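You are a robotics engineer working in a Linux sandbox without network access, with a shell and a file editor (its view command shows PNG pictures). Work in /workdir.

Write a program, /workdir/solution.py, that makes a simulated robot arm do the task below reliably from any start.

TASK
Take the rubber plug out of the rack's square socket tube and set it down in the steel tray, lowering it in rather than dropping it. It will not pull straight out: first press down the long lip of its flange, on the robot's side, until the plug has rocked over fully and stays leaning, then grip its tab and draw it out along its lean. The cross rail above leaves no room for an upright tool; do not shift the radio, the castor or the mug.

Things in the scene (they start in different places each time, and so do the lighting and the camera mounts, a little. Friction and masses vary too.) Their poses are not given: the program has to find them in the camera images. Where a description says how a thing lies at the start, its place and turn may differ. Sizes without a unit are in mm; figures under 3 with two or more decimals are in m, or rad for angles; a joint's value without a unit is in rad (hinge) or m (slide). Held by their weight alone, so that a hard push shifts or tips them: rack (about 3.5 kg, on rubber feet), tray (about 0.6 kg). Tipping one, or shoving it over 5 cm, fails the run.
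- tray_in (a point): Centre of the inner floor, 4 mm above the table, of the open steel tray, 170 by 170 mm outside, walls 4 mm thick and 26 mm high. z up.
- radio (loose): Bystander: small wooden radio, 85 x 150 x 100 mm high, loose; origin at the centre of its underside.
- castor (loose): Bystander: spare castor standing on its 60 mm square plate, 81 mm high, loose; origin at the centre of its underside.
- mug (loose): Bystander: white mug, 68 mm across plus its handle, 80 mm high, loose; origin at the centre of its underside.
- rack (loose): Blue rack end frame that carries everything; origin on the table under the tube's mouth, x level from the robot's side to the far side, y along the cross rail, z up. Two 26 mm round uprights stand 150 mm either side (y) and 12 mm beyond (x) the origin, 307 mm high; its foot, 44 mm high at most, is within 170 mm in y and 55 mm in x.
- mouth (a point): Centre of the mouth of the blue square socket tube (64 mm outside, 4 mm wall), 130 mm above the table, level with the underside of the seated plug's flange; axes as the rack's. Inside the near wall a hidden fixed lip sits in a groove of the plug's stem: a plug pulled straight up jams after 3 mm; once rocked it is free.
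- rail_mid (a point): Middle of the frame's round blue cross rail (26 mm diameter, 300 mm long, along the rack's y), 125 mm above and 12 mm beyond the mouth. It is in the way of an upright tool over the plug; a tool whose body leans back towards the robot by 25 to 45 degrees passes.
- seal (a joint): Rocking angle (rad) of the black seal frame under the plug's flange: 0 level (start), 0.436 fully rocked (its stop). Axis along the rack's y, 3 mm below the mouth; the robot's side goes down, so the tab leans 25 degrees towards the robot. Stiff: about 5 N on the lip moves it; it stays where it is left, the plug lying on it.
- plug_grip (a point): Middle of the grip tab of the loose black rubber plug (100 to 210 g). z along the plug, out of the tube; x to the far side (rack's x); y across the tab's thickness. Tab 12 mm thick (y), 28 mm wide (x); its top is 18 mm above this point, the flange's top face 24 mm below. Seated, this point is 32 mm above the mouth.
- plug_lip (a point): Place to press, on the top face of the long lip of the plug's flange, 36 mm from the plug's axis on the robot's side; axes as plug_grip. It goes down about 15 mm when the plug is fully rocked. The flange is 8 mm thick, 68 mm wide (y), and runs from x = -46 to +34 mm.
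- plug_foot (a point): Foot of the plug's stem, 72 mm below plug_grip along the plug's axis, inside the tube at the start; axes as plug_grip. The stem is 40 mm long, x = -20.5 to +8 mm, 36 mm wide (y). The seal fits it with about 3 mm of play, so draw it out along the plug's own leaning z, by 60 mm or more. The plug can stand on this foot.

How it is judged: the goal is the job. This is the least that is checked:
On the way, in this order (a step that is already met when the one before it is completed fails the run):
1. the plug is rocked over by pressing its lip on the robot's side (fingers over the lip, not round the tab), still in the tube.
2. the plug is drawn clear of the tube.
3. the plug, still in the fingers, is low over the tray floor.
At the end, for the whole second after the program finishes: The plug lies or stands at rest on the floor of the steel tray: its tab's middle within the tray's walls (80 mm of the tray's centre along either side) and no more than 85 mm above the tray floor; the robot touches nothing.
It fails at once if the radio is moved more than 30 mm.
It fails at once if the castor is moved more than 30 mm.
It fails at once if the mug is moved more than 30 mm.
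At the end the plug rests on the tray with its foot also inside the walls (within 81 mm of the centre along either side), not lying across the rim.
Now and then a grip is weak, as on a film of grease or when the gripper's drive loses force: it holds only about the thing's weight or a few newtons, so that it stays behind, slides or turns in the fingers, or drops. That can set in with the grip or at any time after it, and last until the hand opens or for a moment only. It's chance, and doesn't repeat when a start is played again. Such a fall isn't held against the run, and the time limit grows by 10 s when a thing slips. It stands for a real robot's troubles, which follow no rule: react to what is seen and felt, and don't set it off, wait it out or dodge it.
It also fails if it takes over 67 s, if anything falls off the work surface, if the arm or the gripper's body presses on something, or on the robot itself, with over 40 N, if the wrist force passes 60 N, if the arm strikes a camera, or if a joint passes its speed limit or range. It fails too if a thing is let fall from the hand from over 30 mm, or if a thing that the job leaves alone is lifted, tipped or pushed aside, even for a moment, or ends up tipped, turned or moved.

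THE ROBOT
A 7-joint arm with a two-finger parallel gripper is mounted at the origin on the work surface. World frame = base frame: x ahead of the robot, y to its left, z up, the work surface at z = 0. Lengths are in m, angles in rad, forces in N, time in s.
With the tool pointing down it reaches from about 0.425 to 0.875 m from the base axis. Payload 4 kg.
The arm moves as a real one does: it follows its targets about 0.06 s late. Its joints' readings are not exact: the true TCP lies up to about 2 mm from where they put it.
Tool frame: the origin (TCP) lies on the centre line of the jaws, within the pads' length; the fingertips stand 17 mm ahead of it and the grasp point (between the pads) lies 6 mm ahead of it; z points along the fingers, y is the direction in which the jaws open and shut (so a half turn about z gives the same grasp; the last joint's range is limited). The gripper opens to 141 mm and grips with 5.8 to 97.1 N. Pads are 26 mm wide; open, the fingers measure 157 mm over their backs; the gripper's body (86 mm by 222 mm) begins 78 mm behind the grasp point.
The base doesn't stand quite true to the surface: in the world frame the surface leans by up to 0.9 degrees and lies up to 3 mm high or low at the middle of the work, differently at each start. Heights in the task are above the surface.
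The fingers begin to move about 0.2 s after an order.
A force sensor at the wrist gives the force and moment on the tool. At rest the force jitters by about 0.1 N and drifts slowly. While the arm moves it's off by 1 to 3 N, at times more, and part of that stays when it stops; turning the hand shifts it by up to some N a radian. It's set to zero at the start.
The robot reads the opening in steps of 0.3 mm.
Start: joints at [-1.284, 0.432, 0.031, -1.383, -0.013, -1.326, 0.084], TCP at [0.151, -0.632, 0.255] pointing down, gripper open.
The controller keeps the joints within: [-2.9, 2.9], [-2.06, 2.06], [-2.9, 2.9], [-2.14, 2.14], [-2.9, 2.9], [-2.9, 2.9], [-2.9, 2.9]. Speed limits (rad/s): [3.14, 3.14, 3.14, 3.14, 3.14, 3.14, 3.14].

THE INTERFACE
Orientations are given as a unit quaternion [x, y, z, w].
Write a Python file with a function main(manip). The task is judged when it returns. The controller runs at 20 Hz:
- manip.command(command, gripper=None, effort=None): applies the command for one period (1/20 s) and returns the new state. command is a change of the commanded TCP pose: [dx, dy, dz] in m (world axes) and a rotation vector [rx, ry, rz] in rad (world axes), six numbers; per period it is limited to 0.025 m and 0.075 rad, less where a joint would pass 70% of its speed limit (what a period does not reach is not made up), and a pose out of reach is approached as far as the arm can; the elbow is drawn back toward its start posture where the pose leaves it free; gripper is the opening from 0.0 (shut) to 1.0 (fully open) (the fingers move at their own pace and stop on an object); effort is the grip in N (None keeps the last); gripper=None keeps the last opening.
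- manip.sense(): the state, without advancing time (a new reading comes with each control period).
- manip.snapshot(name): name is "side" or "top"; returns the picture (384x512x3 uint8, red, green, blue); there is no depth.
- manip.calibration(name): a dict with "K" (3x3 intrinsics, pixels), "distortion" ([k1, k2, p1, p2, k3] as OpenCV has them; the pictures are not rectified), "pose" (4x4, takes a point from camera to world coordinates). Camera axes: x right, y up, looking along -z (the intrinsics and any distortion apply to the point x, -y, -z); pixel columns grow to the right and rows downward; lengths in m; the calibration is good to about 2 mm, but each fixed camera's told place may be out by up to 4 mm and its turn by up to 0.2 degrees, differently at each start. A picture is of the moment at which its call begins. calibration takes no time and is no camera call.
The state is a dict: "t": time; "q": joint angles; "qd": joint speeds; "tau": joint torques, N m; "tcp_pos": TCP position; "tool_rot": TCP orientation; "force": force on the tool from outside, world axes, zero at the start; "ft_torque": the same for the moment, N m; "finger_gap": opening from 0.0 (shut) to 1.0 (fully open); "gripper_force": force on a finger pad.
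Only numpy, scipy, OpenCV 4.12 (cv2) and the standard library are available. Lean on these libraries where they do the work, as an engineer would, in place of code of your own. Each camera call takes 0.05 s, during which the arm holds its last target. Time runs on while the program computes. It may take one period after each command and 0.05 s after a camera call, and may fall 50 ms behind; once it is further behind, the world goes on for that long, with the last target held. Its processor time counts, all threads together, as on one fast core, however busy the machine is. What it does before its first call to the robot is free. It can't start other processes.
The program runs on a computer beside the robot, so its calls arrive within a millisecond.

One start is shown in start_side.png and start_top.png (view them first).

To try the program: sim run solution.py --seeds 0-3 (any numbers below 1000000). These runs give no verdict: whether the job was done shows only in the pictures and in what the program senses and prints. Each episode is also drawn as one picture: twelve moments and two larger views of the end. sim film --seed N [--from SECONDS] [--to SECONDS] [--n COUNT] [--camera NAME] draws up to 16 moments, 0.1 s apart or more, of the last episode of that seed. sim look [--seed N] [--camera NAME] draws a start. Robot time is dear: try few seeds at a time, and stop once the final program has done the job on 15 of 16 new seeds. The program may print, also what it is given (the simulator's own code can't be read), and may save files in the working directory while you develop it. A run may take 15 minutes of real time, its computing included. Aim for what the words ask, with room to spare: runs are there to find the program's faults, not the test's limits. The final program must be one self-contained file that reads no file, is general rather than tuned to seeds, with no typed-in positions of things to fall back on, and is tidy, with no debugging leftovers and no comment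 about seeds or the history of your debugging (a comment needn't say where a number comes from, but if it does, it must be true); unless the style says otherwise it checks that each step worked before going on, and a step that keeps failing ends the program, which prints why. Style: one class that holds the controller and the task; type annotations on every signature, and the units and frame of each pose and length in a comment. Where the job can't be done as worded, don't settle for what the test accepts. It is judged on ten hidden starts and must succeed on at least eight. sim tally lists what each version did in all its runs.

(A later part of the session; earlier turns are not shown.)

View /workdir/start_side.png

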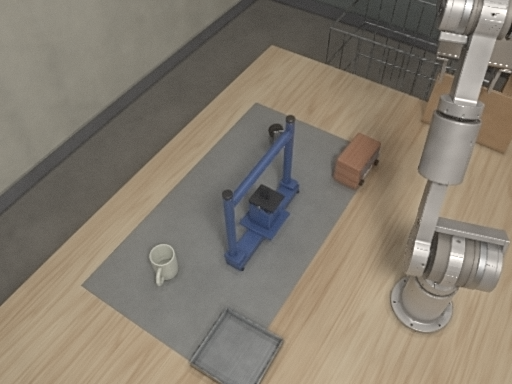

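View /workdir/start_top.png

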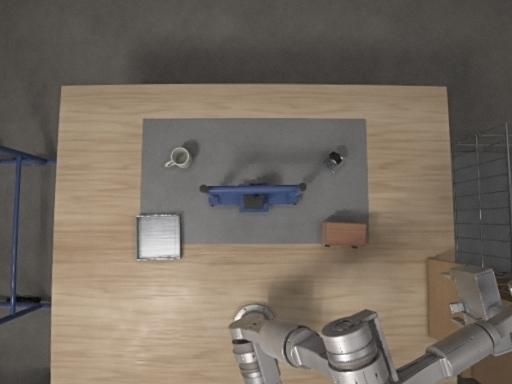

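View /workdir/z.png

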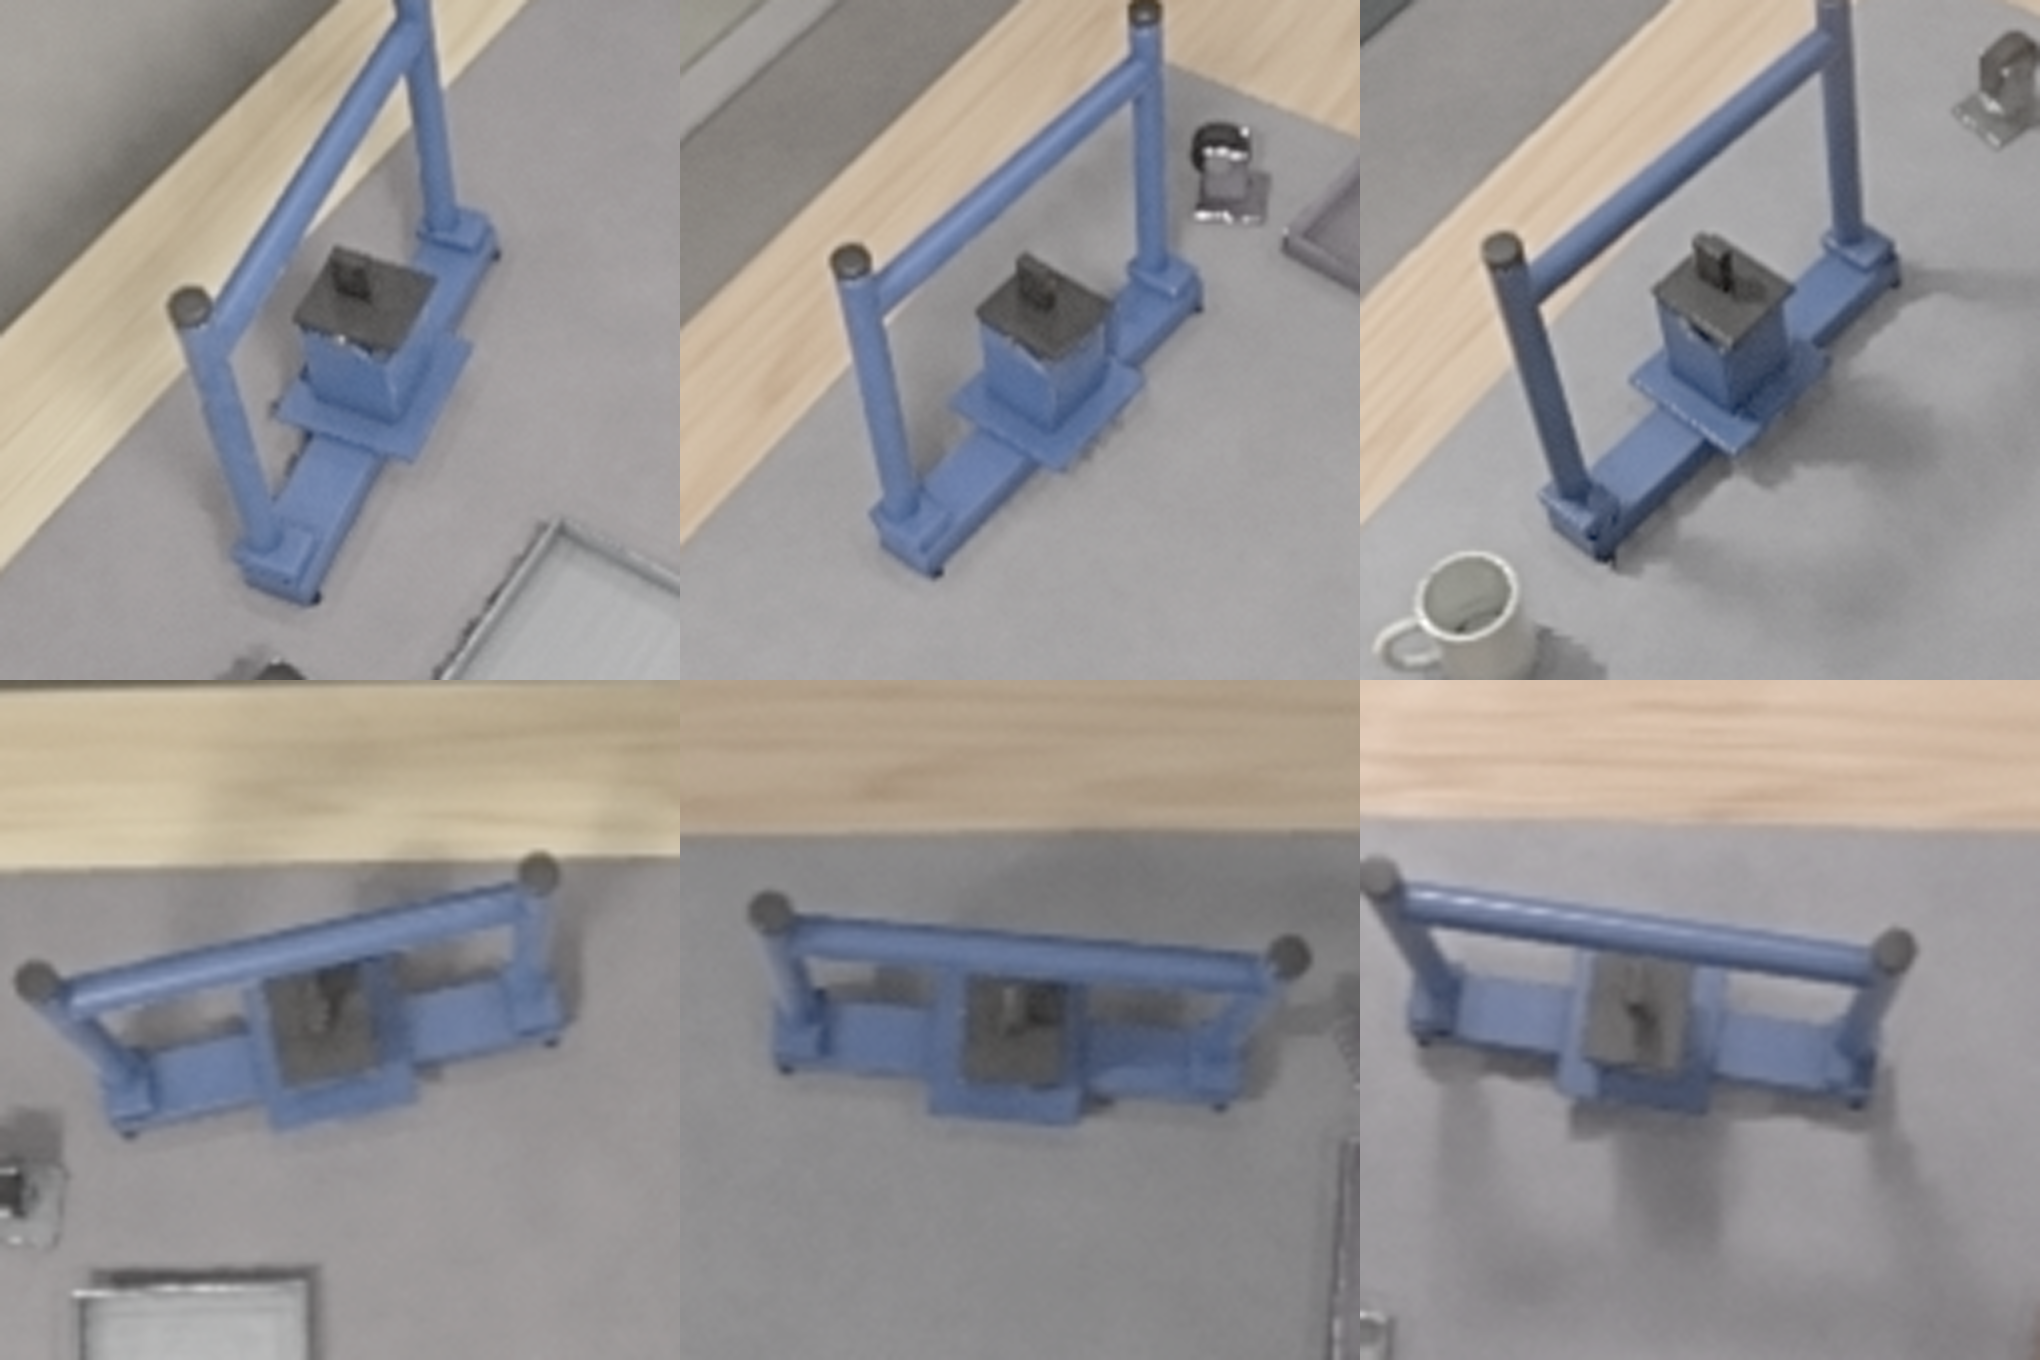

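```bash
cd /workdir; cat > v.py <<'E'
import pickle,cv2,numpy as np,itertools,time
from scipy.optimize import least_squares
from scipy.spatial.transform import Rotation as Rot
def load(i): return pickle.load(open('d/s%d.pkl'%i,'rb'))
def proj(cal,P):
    T=cal['pose']; c=(P-T[:3,3])@T[:3,:3]
    u=np.stack([c[...,0],-c[...,1]],-1)/-c[...,2:3]
    u=u*(1+cal['distortion'][0]*(u**2).sum(-1,keepdims=True))
    K=cal['K']; return u*[K[0,0],K[1,1]]+K[:2,2]
def box(x,y,z): return np.array(list(itertools.product(x,y,z)))*1e-3
def rod(a,b,r):
    a,b=np.array(a,float),np.array(b,float); t=np.linspace(0,2*np.pi,16,endpoint=False)
    d=(b-a)/np.linalg.norm(b-a); u=np.array([1.,0,0]); v=np.cross(d,u)
    c=r*(np.outer(np.cos(t),u)+np.outer(np.sin(t),v)); return np.vstack([a+c,b+c])*1e-3
def rack(p):
    bx0,bx1,by,bz0,bz1,px,py,pz0,pz1,cap,sx,sz=p
    blue=[box((bx0,bx1),(-by,by),(bz0,bz1)),box((-px,px),(-py,py),(pz0,pz1)),box((-32,32),(-32,32),(pz1,125)),rod((12,-150,255),(12,150,255),13)]
    dark=[box((-46,34),(-34,34),(130,138)),box((-14,14),(-6,6),(138,180))]
    for s in(-150,150):
        blue+=[rod((12,s,30),(12,s,cap),13),box((12-sx,12+sx),(s-sx,s+sx),(bz1,sz))]
        dark+=[rod((12,s,cap),(12,s,307),13.5)]
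    return blue,dark
def blueness(im):
    f=im.astype(np.float32); return (f[...,2]-f[...,0])/(f[...,2]+f[...,0]+10)
def render(cal,parts,vals,R,t,roi,S=4):
    x0,y0,x1,y1=roi; c=np.zeros(((y1-y0)*S,(x1-x0)*S),np.uint8)
    for P,v in zip(parts,vals):
        u=(proj(cal,P@R.T+t)-[x0,y0]+.5)*S-.5
        cv2.fillConvexPoly(c,cv2.convexHull(np.round(u*16).astype(np.int32)),v,cv2.LINE_8,4)
    return cv2.resize(c,(x1-x0,y1-y0),interpolation=cv2.INTER_AREA).astype(np.float32)/255
def ortho(cal,im,z,xs,ys):
    X,Y=np.meshgrid(xs,ys,indexing='ij'); u=proj(cal,np.stack([X,Y,np.full_like(X,z)],-1)).astype(np.float32)
    return cv2.remap(im,u[...,0],u[...,1],cv2.INTER_LINEAR,borderMode=cv2.BORDER_REPLICATE)
E
cat > f1.py <<'E'
from v import *
p0=np.array([-25,30,168,6,34,55,52,34,40,302,20,44.])
def sil(cal,p,x,roi):
    b,d=rack(p); parts=b[:3]+b[4:]+d[:2]+[b[3]]+d[2:]; vals=[255]*7+[0,0,255,0,0]
    return cv2.GaussianBlur(render(cal,parts,vals,Rot.from_euler('z',x[2]).as_matrix(),np.array([x[0],x[1],x[3] if len(x)>3 else 0]),roi),(0,0),1.)
items=[];vis=[]
for i in range(12):
    D=load(i); xs=np.arange(.3,.9,.004); ys=np.arange(-.5,.5,.004)
    B={n:blueness(np.mean(D[n],0)) for n in('side','top')}
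    o=np.minimum(*[ortho(D[n+'_cal'],B[n],.255,xs,ys) for n in B])>.17
    n_,l,st,ce=cv2.connectedComponentsWithStats(o.astype(np.uint8)); k=1+np.argmax(st[1:,4]); a,b=np.nonzero(l==k)
    (cx,cy),(w,h),an=cv2.minAreaRect(np.c_[xs[a],ys[b]].astype(np.float32)*1000); yaw=np.radians((an+45)%90-45)
    x0=np.array([cx/1e3-.012,cy/1e3,yaw]); r=[]
    for n in B:
        cal=D[n+'_cal']; u=proj(cal,box((-90,90),(-200,200),(0,320))@Rot.from_euler('z',yaw).as_matrix().T+[x0[0],x0[1],0]); roi=(*u.min(0).astype(int),*u.max(0).astype(int))
        b=B[n][roi[1]:roi[3],roi[0]:roi[2]]; hi=np.median(b[b>.17]); lo=np.median(b[b<.17])
        m=cv2.GaussianBlur(np.clip(((b-lo)/(hi-lo)-.25)/.5,0,1).astype(np.float32),(0,0),.8)
        items.append([cal,roi,m,x0.copy()])
    print(i,x0.round(3),w,h,hi,lo)
    vis.append(B['side'][60:300,100:340])
cv2.imwrite('z.png',np.clip(np.vstack([np.hstack(vis[r*4:r*4+4]) for r in range(3)])*400+80,0,255))
def fit(f,x,st):
    def J(x): return np.stack([(f(x+d)-f(x-d))/2/d.sum() for d in np.diag(st)],1)
    return least_squares(f,x,J,x_scale=st,max_nfev=12,xtol=1e-5).x
p=p0
for it in range(5):
    for q in items: q[3]=fit(lambda x:(sil(q[0],p,x,q[1])-q[2]).ravel(),q[3],np.array([.001,.001,.005]))
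    p=fit(lambda p:np.concatenate([(sil(q[0],p,q[3],q[1])-q[2]).ravel() for q in items]),p,np.ones(12)*1.5)
    print(p.round(1))
for i in range(12): print(i,items[2*i][3].round(4),((items[2*i][3]-items[2*i+1][3])*1000).round(1))
cv2.imwrite('z2.png',np.vstack([np.hstack([cv2.resize(128+127*(sil(q[0],p,q[3],q[1])-q[2]),(400,400)) for q in items[k:8:2]]) for k in(0,1)]))
E
time python3 f1.py
```

View /workdir/z2.png

```text
0 [0.658 0.121 0.175] 27.805652618408203 293.349609375 0.22360247 -0.016042782
1 [ 0.586 -0.107 -0.245] 292.9830322265625 81.49195861816406 0.2349914 0.0
2 [ 0.537  0.069 -0.184] 269.7891540527344 34.386688232421875 0.21231824 -0.008291899
3 [ 0.594 -0.042 -0.103] 293.3311767578125 111.95427703857422 0.24286911 0.0015797548
4 [ 0.644 -0.062  0.023] 22.04055404663086 284.20220947265625 0.23463053 0.0038510908
5 [ 0.601  0.01  -0.18 ] 279.4190673828125 23.612876892089844 0.21461913 0.0
6 [ 0.64   0.036 -0.091] 273.78009033203125 14.123574256896973 0.20663649 0.0011455104
7 [ 0.592 -0.136  0.   ] 16.0 0.0 0.17962468 -0.01085269
8 [ 0.555 -0.036  0.124] 5.953667163848877 177.12159729003906 0.20915036 0.0066755577
9 [ 0.559 -0.048  0.105] 25.752458572387695 258.7807922363281 0.22269824 -0.027777798
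10 [ 0.584  0.054 -0.18 ] 265.1082458496094 68.69202423095703 0.20538723 0.0
Traceback (most recent call last):
  File "/workdir/f1.py", line 11, in <module>
    n_,l,st,ce=cv2.connectedComponentsWithStats(o.astype(np.uint8)); k=1+np.argmax(st[1:,4]); a,b=np.nonzero(l==k)
                                                                         ~~~~~~~~~^^^^^^^^^^
ValueError: attempt to get argmax of an empty sequence

real	0m1.168s
user	0m1.508s
sys	0m0.180s
```

```text
The path /workdir/z2.png does not exist. Please provide a valid path.
```

```bash
cd /workdir; sed -i 's/>\.17/>.11/g; s/<\.17/<.11/g' f1.py; time python3 f1.py
```

View /workdir/z2.png

```text
0 [0.657 0.12  0.175] 32.90335464477539 309.1061706542969 0.21344206 -0.016172508
1 [ 0.585 -0.107 -0.245] 305.5948791503906 87.31282043457031 0.22594735 0.0
2 [ 0.51   0.074 -0.185] 284.0500793457031 95.09288024902344 0.2010582 -0.008431691
3 [ 0.594 -0.04  -0.105] 305.2608337402344 115.5719985961914 0.23488307 0.0015360749
4 [ 0.6   -0.065  0.033] 113.00392150878906 296.3687744140625 0.22632 0.0046566017
5 [ 0.6    0.008 -0.178] 294.0699768066406 29.2757568359375 0.20238096 0.0
6 [ 0.643  0.034 -0.131] 294.72283935546875 23.27308464050293 0.19088686 0.0
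7 [ 0.556 -0.042 -0.061] 281.42303466796875 95.09822845458984 0.14940146 -0.009230769
8 [ 0.548 -0.05   0.111] 31.804283142089844 279.1709289550781 0.20086402 0.0067114225
9 [ 0.541 -0.054  0.115] 69.84429931640625 292.0622253417969 0.21093751 -0.027732449
10 [ 0.572  0.062 -0.165] 293.9454040527344 99.95458221435547 0.18980245 0.0
11 [ 0.578 -0.097 -0.245] 202.759765625 30.074417114257812 0.19602978 -0.01690508
[-23.9  31.  168.3   4.9  21.9  53.5  55.1  30.2  39.1 293.4  18.1  39.5]
[-23.9  28.4 168.    2.1  25.8  54.   55.2  29.2  36.2 292.7  18.1  37.9]
[-24.6  27.6 168.6   3.2  26.1  54.9  56.   30.6  33.8 292.6  17.4  39.4]
[-24.6  27.6 168.6   3.2  26.1  54.9  56.   30.6  33.8 292.6  17.4  39.4]
[-24.6  27.6 168.6   3.2  26.1  54.9  56.   30.6  33.8 292.6  17.4  39.4]
0 [0.66   0.1113 0.1994] [ 0.5 -7.1  5.2]
1 [ 0.6109 -0.1105 -0.2083] [-7.5  0.4  6.5]
2 [ 0.5462  0.0757 -0.1822] [1.9 5.3 3.4]
3 [ 0.6391 -0.0413 -0.0936] [1.2 0.9 4.6]
4 [ 0.6458 -0.0595  0.0365] [ 0.1 -0.  -2.4]
5 [ 0.5998  0.0072 -0.1744] [ 1.9  1.2 13.7]
6 [ 0.6455  0.0378 -0.1201] [4.  1.6 0.1]
7 [ 0.5943 -0.0387 -0.0561] [ 3.6 -0.8 -3.5]
8 [ 0.5484 -0.0443  0.1316] [-3.2 -4.4  4.3]
9 [ 0.5621 -0.0433  0.1282] [-6.2  7.7  0.6]
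10 [ 0.6067  0.0629 -0.1527] [-1.9  6.7 10. ]
11 [ 0.5937 -0.0538 -0.2007] [ 6.7 -0.6  3.9]
[ WARN:0@0.523] global loadsave.cpp:1063 imwrite_ Unsupported depth image for selected encoder is fallbacked to CV_8U.

real	0m27.635s
user	1m0.465s
sys	0m2.048s
```

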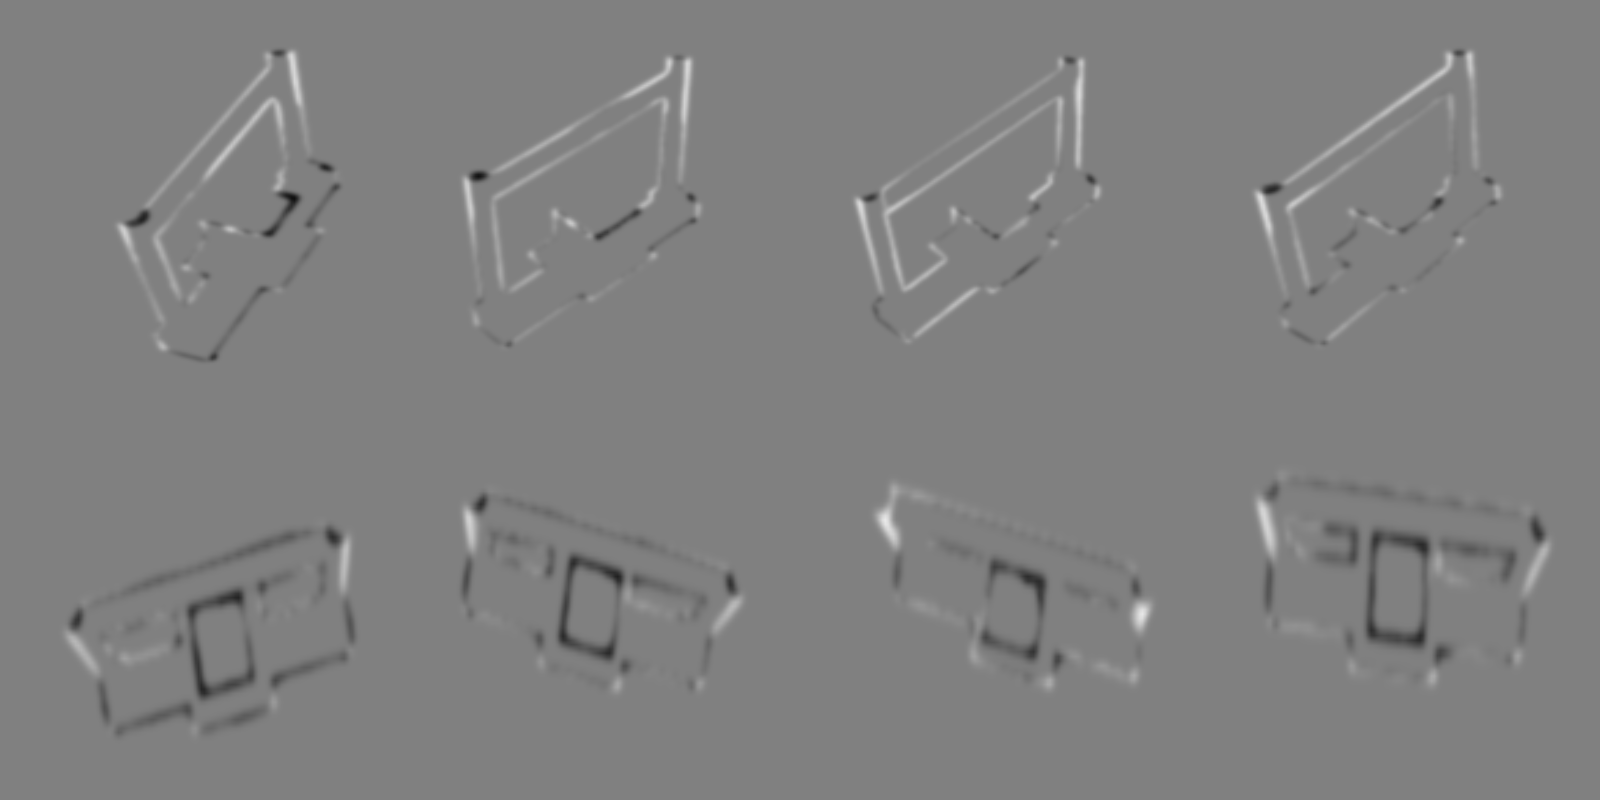

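```bash
cd /workdir; cat > e1.py <<'E'
import numpy as np, cv2, pickle
from scipy.spatial.transform import Rotation as Rot
def main(m):
    L=[];S={}
    st={'s':m.sense()}; st['p']=st['s']['tcp_pos'].copy(); st['r']=Rot.from_quat(st['s']['tool_rot'])
    def step(p,r,tag='',**k):
        s=m.command(np.r_[p-st['p'],(r*st['r'].inv()).as_rotvec()],**k); st.update(s=s,p=p.copy(),r=r); L.append(dict(s,cmd=p.copy(),tag=tag)); return s
    def move(p,r,T,**k):
        p0,r0=st['p'],st['r']; w=(r*r0.inv()).as_rotvec(); n=int(T*20)
        for i in range(1,n+1):
            u=i/n;u=u*u*(3-2*u); step(p0+(p-p0)*u,Rot.from_rotvec(w*u)*r0,**k)
        for i in range(6): s=step(p,r)
        print(round(s['t'],1),'err',((s['tcp_pos']-p)*1e3).round(1),round((Rot.from_quat(s['tool_rot'])*r.inv()).magnitude(),3),s['q'].round(2),s['force'].round(1))
    def snap(n): S[n]=dict(side=m.snapshot('side'),top=m.snapshot('top'),s=m.sense())
    def tool(yaw,lean): return Rot.from_euler('z',yaw)*Rot.from_euler('y',-np.radians(lean))*Rot.from_euler('x',np.pi)
    o=np.array([.5453,.073,0]); yaw=-.184; Rr=Rot.from_euler('z',yaw); W=lambda x,y,z:o+Rr.apply(np.array([x,y,z])*1e-3)
    move(np.array([.42,-.35,.3]),tool(-.6,0),2,gripper=0,effort=20)
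    move(W(-110,0,260),tool(yaw,15),2)
    move(W(-100,0,220),tool(yaw,30),1.5); snap('a')
    r=tool(yaw,30); z=r.apply([0,0,1])
    move(W(-35,0,160)-z*.017,r,1.5); snap('b')
    f0=st['s']['force'].copy()
    for i in range(120):
        s=step(st['p']+[0,0,-.0005],r,'press'); f=Rr.inv().apply(s['force']-f0)
        print(i,(Rr.inv().apply(s['tcp_pos']+z*.017-o)*1e3).round(1),round((st['p'][2]-s['tcp_pos'][2])*1e3,1),f.round(1))
        if f[2]>14 or abs(f[0])>8: break
    snap('c')
    move(st['p']-z*.05,r,1); snap('d')
    move(st['p'],r,.5,gripper=.3); snap('e')
    pickle.dump((L,S),open('d/e1.pkl','wb'))
E
sim run e1.py --seeds 2
```

```text
seed 2: ran (12.9 s)
  peaks (forces smoothed over 0.04 s; joint_speed as a share of its limit): {'wrist_N': 18.5, 'joint_speed': 0.71}
  printed:
    2.3 err [-4.4 -2.4  3.7] 0.008 [-0.76  0.19  0.18 -1.61 -0.04 -1.35  0.03] [-0.2  0.1  0. ]
    4.6 err [-5.8 -2.5  0.9] 0.005 [ 0.07 -0.16  0.33 -2.11 -0.11 -0.97  0.64] [-0.3  0.1  0.2]
    6.4 err [ 8.7  3.3 20.2] 0.062 [ 1.77 -0.08 -1.07 -2.14 -0.59 -0.83  1.24] [-0.8 -0.2  0.1]
    8.3 err [ 8.3  3.4 19.8] 0.063 [ 1.26  0.24 -0.89 -2.08 -0.15 -0.54  0.72] [-0.6  0.3  0.3]
    0 [-27.5   5.4 179.9] -20.4 [ 0.3 -0.5 -0.4]
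    1 [-27.3   5.9 179.9] -20.9 [ 0.4 -0.4 -0.2]
    2 [-27.1   6.4 179.8] -21.3 [ 0.3 -0.1 -0.4]
    3 [-27.    7.  179.6] -21.6 [ 0.4 -0.4 -0.4]
    4 [-26.8   7.5 179.4] -21.9 [ 0.4 -0.4 -0.3]
    5 [-26.7   8.1 179.2] -22.2 [ 0.4 -0.4 -0.2]
    6 [-26.5   8.7 178.9] -22.4 [ 0.5 -0.1 -0.3]
    7 [-26.6   9.  178.4] -22.4 [ 0.2  0.2 -0. ]
    8 [-26.8   8.4 177.6] -22.1 [ 0.  -0.3 -0.1]
    9 [-27.    7.8 176.7] -21.7 [ 0.3 -0.  -0.3]
    10 [-26.9   7.7 176.2] -21.7 [-0.6  0.4  2.1]
    11 [-26.5   7.7 176. ] -22.0 [-1.6  0.5  4.9]
    12 [-26.3   7.7 175.7] -22.2 [-2.6  0.4  8. ]
    13 [-26.    7.7 175.5] -22.5 [-4.1  0.4 10.6]
    14 [-25.7   7.8 175.3] -22.8 [-5.2 -0.  13.1]
    15 [-25.5   7.8 175.2] -23.2 [-6.7  0.2 15.6]
    10.6 err [ 7.9  4.6 19.6] 0.063 [ 1.52  0.14 -1.05 -2.08 -0.28 -0.66  0.89] [-0.7  0.1  0.1]
    11.5 err [ 8.3  4.6 20.1] 0.063 [ 1.52  0.14 -1.05 -2.07 -0.28 -0.66  0.89] [-0.6 -0.2  0.1]
seed 2 drawn, picture: /workdir/pics/film_13_2.png
1 run
```

View /workdir/pics/film_13_2.png

```bash
cd /workdir; cat > k.py <<'E'
from v import *
L,S=pickle.load(open('d/e1.pkl','rb'))
Q=np.array([l['q'] for l in L]);P=np.array([l['tcp_pos'] for l in L]);R=Rot.from_quat([l['tool_rot'] for l in L])
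best=[]
def rots(sg):
    r=Rot.identity(len(Q));o=[]
    for j in range(7):
        r=r*Rot.from_euler('zy'[j%2],sg[j]*Q[:,j]);o.append(r)
    return o
for sg in itertools.product((1,-1),repeat=7):
    d=rots(sg)[-1].inv()*R; best.append(((d*d.mean().inv()).magnitude().mean(),sg,d.mean().as_rotvec()))
best.sort(key=lambda b:b[0]);print(best[:3])
o=rots(best[0][1]); A=np.concatenate([np.tile(np.eye(3),(len(Q),1,1))[:,:,2:]]+[o[j].as_matrix()[:,:,k] for j,k in((0,[0,1]),(1,[0,2]),(2,[0,1]),(3,[0,2]),(4,[0,1]),(5,[0,2]),(6,[0,1]))],2).reshape(-1,15)
x=np.linalg.lstsq(A,P.ravel(),rcond=None)[0];print(x.round(4),np.abs(A@x-P.ravel()).max())
for l in L[:170:4]: print(round(l['t'],2),l['q'].round(2),((l['tcp_pos']-l['cmd'])*1e3).round(1))
im=np.vstack([np.hstack([cv2.resize(S[k][n][y:y+150,x:x+150],(600,600),interpolation=cv2.INTER_CUBIC) for k in 'abe']) for n,x,y in(('side',170,130),('top',160,130))])
cv2.imwrite('z.png',im[...,::-1])
E
python3 k.py
```

View /workdir/z.png

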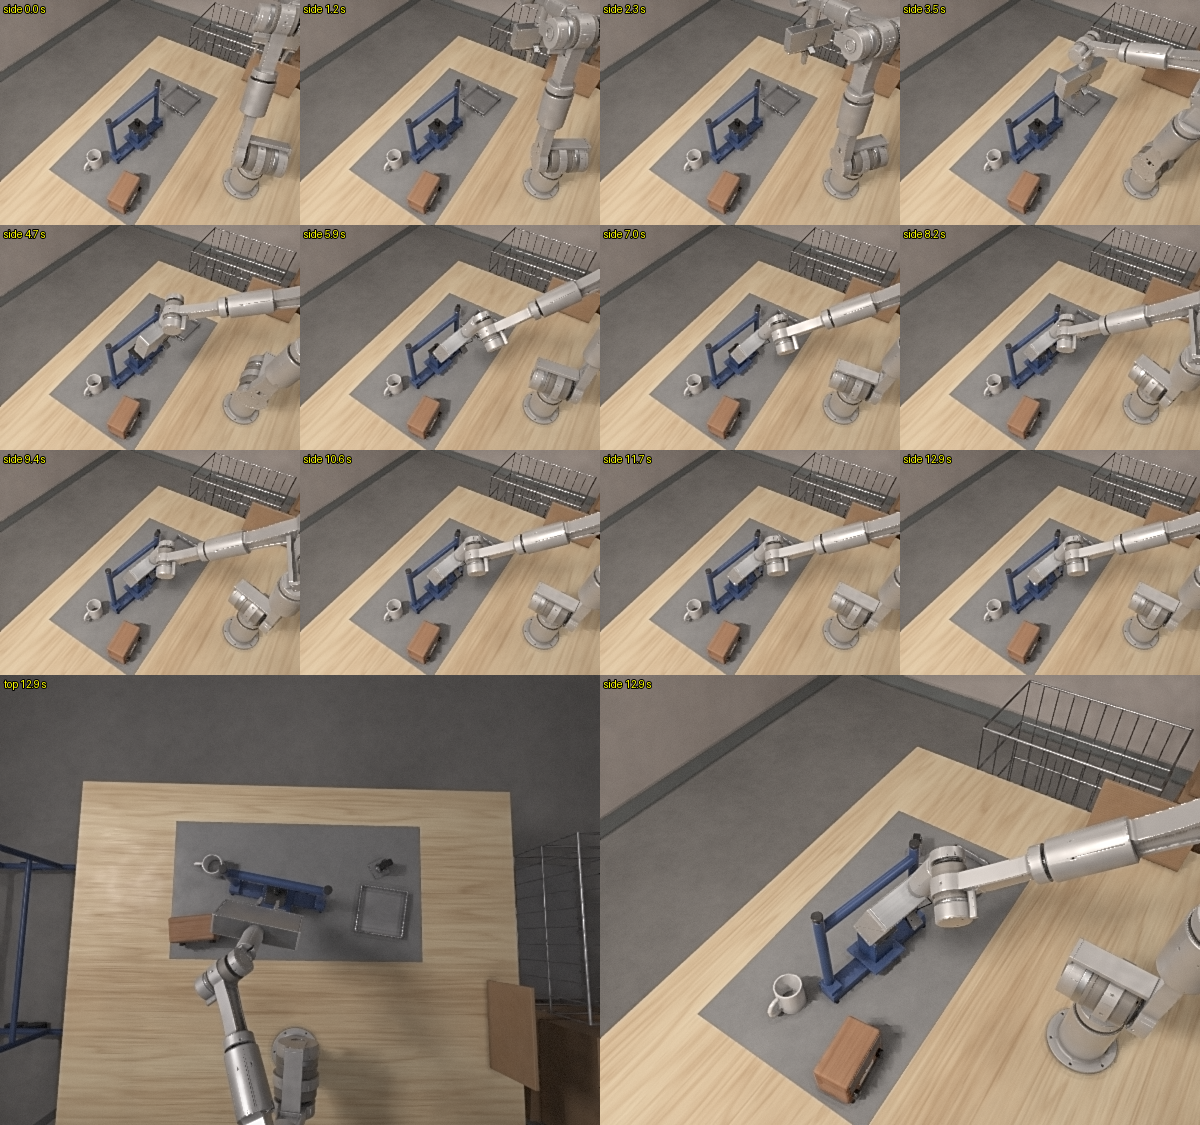

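```text
[(np.float64(3.101649709072623e-16), (1, 1, 1, -1, 1, -1, 1), array([ 1.18030935e-17, -3.48786850e-16,  3.14159265e+00])), (np.float64(0.3003875407208964), (1, 1, 1, -1, -1, -1, 1), array([-0.2703469 , -0.20328064,  2.86278404])), (np.float64(0.34475195366365563), (1, -1, 1, -1, 1, -1, 1), array([ 0.12010711, -0.14033132,  3.08324561]))]
[ 0.2428  0.      0.0725 -0.      0.5132  0.     -0.0677  0.      0.4439
 -0.     -0.0527  0.      0.3448  0.      0.    ] 9.992007221626409e-16
0.05 [-1.28  0.43  0.03 -1.39 -0.01 -1.32  0.09] [-0.6 -0.6 -0. ]
0.25 [-1.28  0.42  0.03 -1.4  -0.02 -1.32  0.08] [-12.8  -7.1   1.2]
0.45 [-1.24  0.39  0.05 -1.44 -0.02 -1.32  0.07] [-11.9  -9.6   1.1]
0.65 [-1.18  0.34  0.06 -1.49 -0.02 -1.31  0.05] [-8.2 -9.7  0.9]
0.85 [-1.13  0.29  0.09 -1.54 -0.03 -1.31  0.04] [-14.6 -12.8   0.9]
1.05 [-1.06  0.25  0.11 -1.58 -0.03 -1.31  0.03] [-13.8 -13.2   1. ]
1.25 [-0.98  0.22  0.15 -1.61 -0.03 -1.31  0.03] [-10.7 -11.4   1.2]
1.45 [-0.91  0.2   0.17 -1.62 -0.04 -1.32  0.03] [-9.5 -9.6  1.5]
1.65 [-0.85  0.19  0.2  -1.62 -0.04 -1.33  0.03] [-7.9 -6.8  1.5]
1.85 [-0.8   0.18  0.2  -1.62 -0.04 -1.34  0.03] [-7.5 -3.5  0.2]
2.05 [-0.78  0.18  0.2  -1.61 -0.04 -1.35  0.03] [-3.1 -0.7  2.7]
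2.25 [-0.76  0.18  0.18 -1.61 -0.04 -1.35  0.03] [-4.4 -2.5  3.9]
2.45 [-0.75  0.19  0.17 -1.61 -0.03 -1.34  0.02] [-4.2 -8.1  3.7]
2.65 [-0.72  0.15  0.16 -1.66 -0.02 -1.32  0.03] [ -6.8 -15.3   2.6]
2.85 [-0.65  0.09  0.16 -1.73 -0.01 -1.27  0.05] [ -3.9 -15.8   3.4]
3.05 [-0.57  0.02  0.18 -1.82 -0.   -1.22  0.1 ] [ -5.9 -18.9   3.8]
3.25 [-0.48 -0.05  0.21 -1.92  0.01 -1.17  0.16] [ -6.1 -20.5   4.2]
3.45 [-0.37 -0.12  0.26 -1.99  0.01 -1.11  0.25] [ -5.3 -17.6   4.2]
3.65 [-0.26 -0.16  0.31 -2.05 -0.   -1.06  0.36] [ -5.5 -14.8   4. ]
3.85 [-0.16 -0.18  0.36 -2.09 -0.03 -1.02  0.47] [ -5.8 -12.1   3.7]
4.05 [-0.07 -0.18  0.39 -2.1  -0.06 -0.99  0.56] [-6.  -7.9  4. ]
4.25 [ 0.   -0.18  0.39 -2.11 -0.09 -0.98  0.62] [-5.9 -0.9  4.5]
4.45 [ 0.04 -0.17  0.36 -2.11 -0.11 -0.97  0.64] [-5.4 -0.9  2.6]
4.65 [ 0.07 -0.16  0.33 -2.11 -0.12 -0.97  0.65] [-5.9 -2.8  0.7]
4.85 [ 0.12 -0.16  0.29 -2.11 -0.14 -0.95  0.67] [-2.3 -2.2  4.9]
5.05 [ 0.27 -0.15  0.16 -2.13 -0.2  -0.91  0.73] [-1.7 -4.3  6. ]
5.25 [ 0.68 -0.12 -0.19 -2.13 -0.32 -0.87  0.86] [-2.2 -6.4  6.4]
5.45 [ 1.13 -0.1  -0.56 -2.13 -0.43 -0.85  1.  ] [-4.  -3.4  8.8]
5.65 [ 1.56 -0.12 -0.9  -2.13 -0.54 -0.87  1.16] [-4.3 -4.3 14.7]
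5.85 [ 1.73 -0.12 -1.03 -2.13 -0.59 -0.86  1.23] [ 3.5  1.  19.5]
6.05 [ 1.76 -0.09 -1.07 -2.13 -0.59 -0.83  1.24] [ 8.3  3.4 20.9]
6.25 [ 1.77 -0.08 -1.07 -2.14 -0.59 -0.83  1.24] [ 8.8  3.8 20.4]
6.55 [ 1.77 -0.08 -1.07 -2.14 -0.59 -0.83  1.24] [ 8.5  3.4 20.3]
6.75 [ 1.77 -0.05 -1.1  -2.14 -0.56 -0.8   1.21] [ 5.5  3.  19.4]
6.95 [ 1.74  0.05 -1.14 -2.12 -0.44 -0.72  1.08] [ 3.7  4.  19.7]
7.15 [ 1.6   0.12 -1.08 -2.11 -0.33 -0.66  0.96] [ 3.   5.9 19.9]
7.35 [ 1.48  0.17 -1.02 -2.1  -0.26 -0.61  0.86] [ 2.8  5.6 19.8]
7.55 [ 1.38  0.2  -0.96 -2.09 -0.21 -0.58  0.8 ] [ 3.1  5.6 19.4]
7.75 [ 1.31  0.22 -0.92 -2.09 -0.17 -0.55  0.75] [ 3.8  5.4 18.7]
7.95 [ 1.27  0.24 -0.9  -2.08 -0.15 -0.54  0.73] [ 6.6  4.7 19.3]
8.15 [ 1.26  0.24 -0.89 -2.08 -0.15 -0.54  0.72] [ 8.2  3.  19.6]
8.45 [ 1.26  0.24 -0.89 -2.08 -0.15 -0.54  0.72] [ 8.4  4.  20.4]
8.65 [ 1.26  0.24 -0.89 -2.08 -0.15 -0.53  0.72] [ 9.4  5.9 21.9]
```

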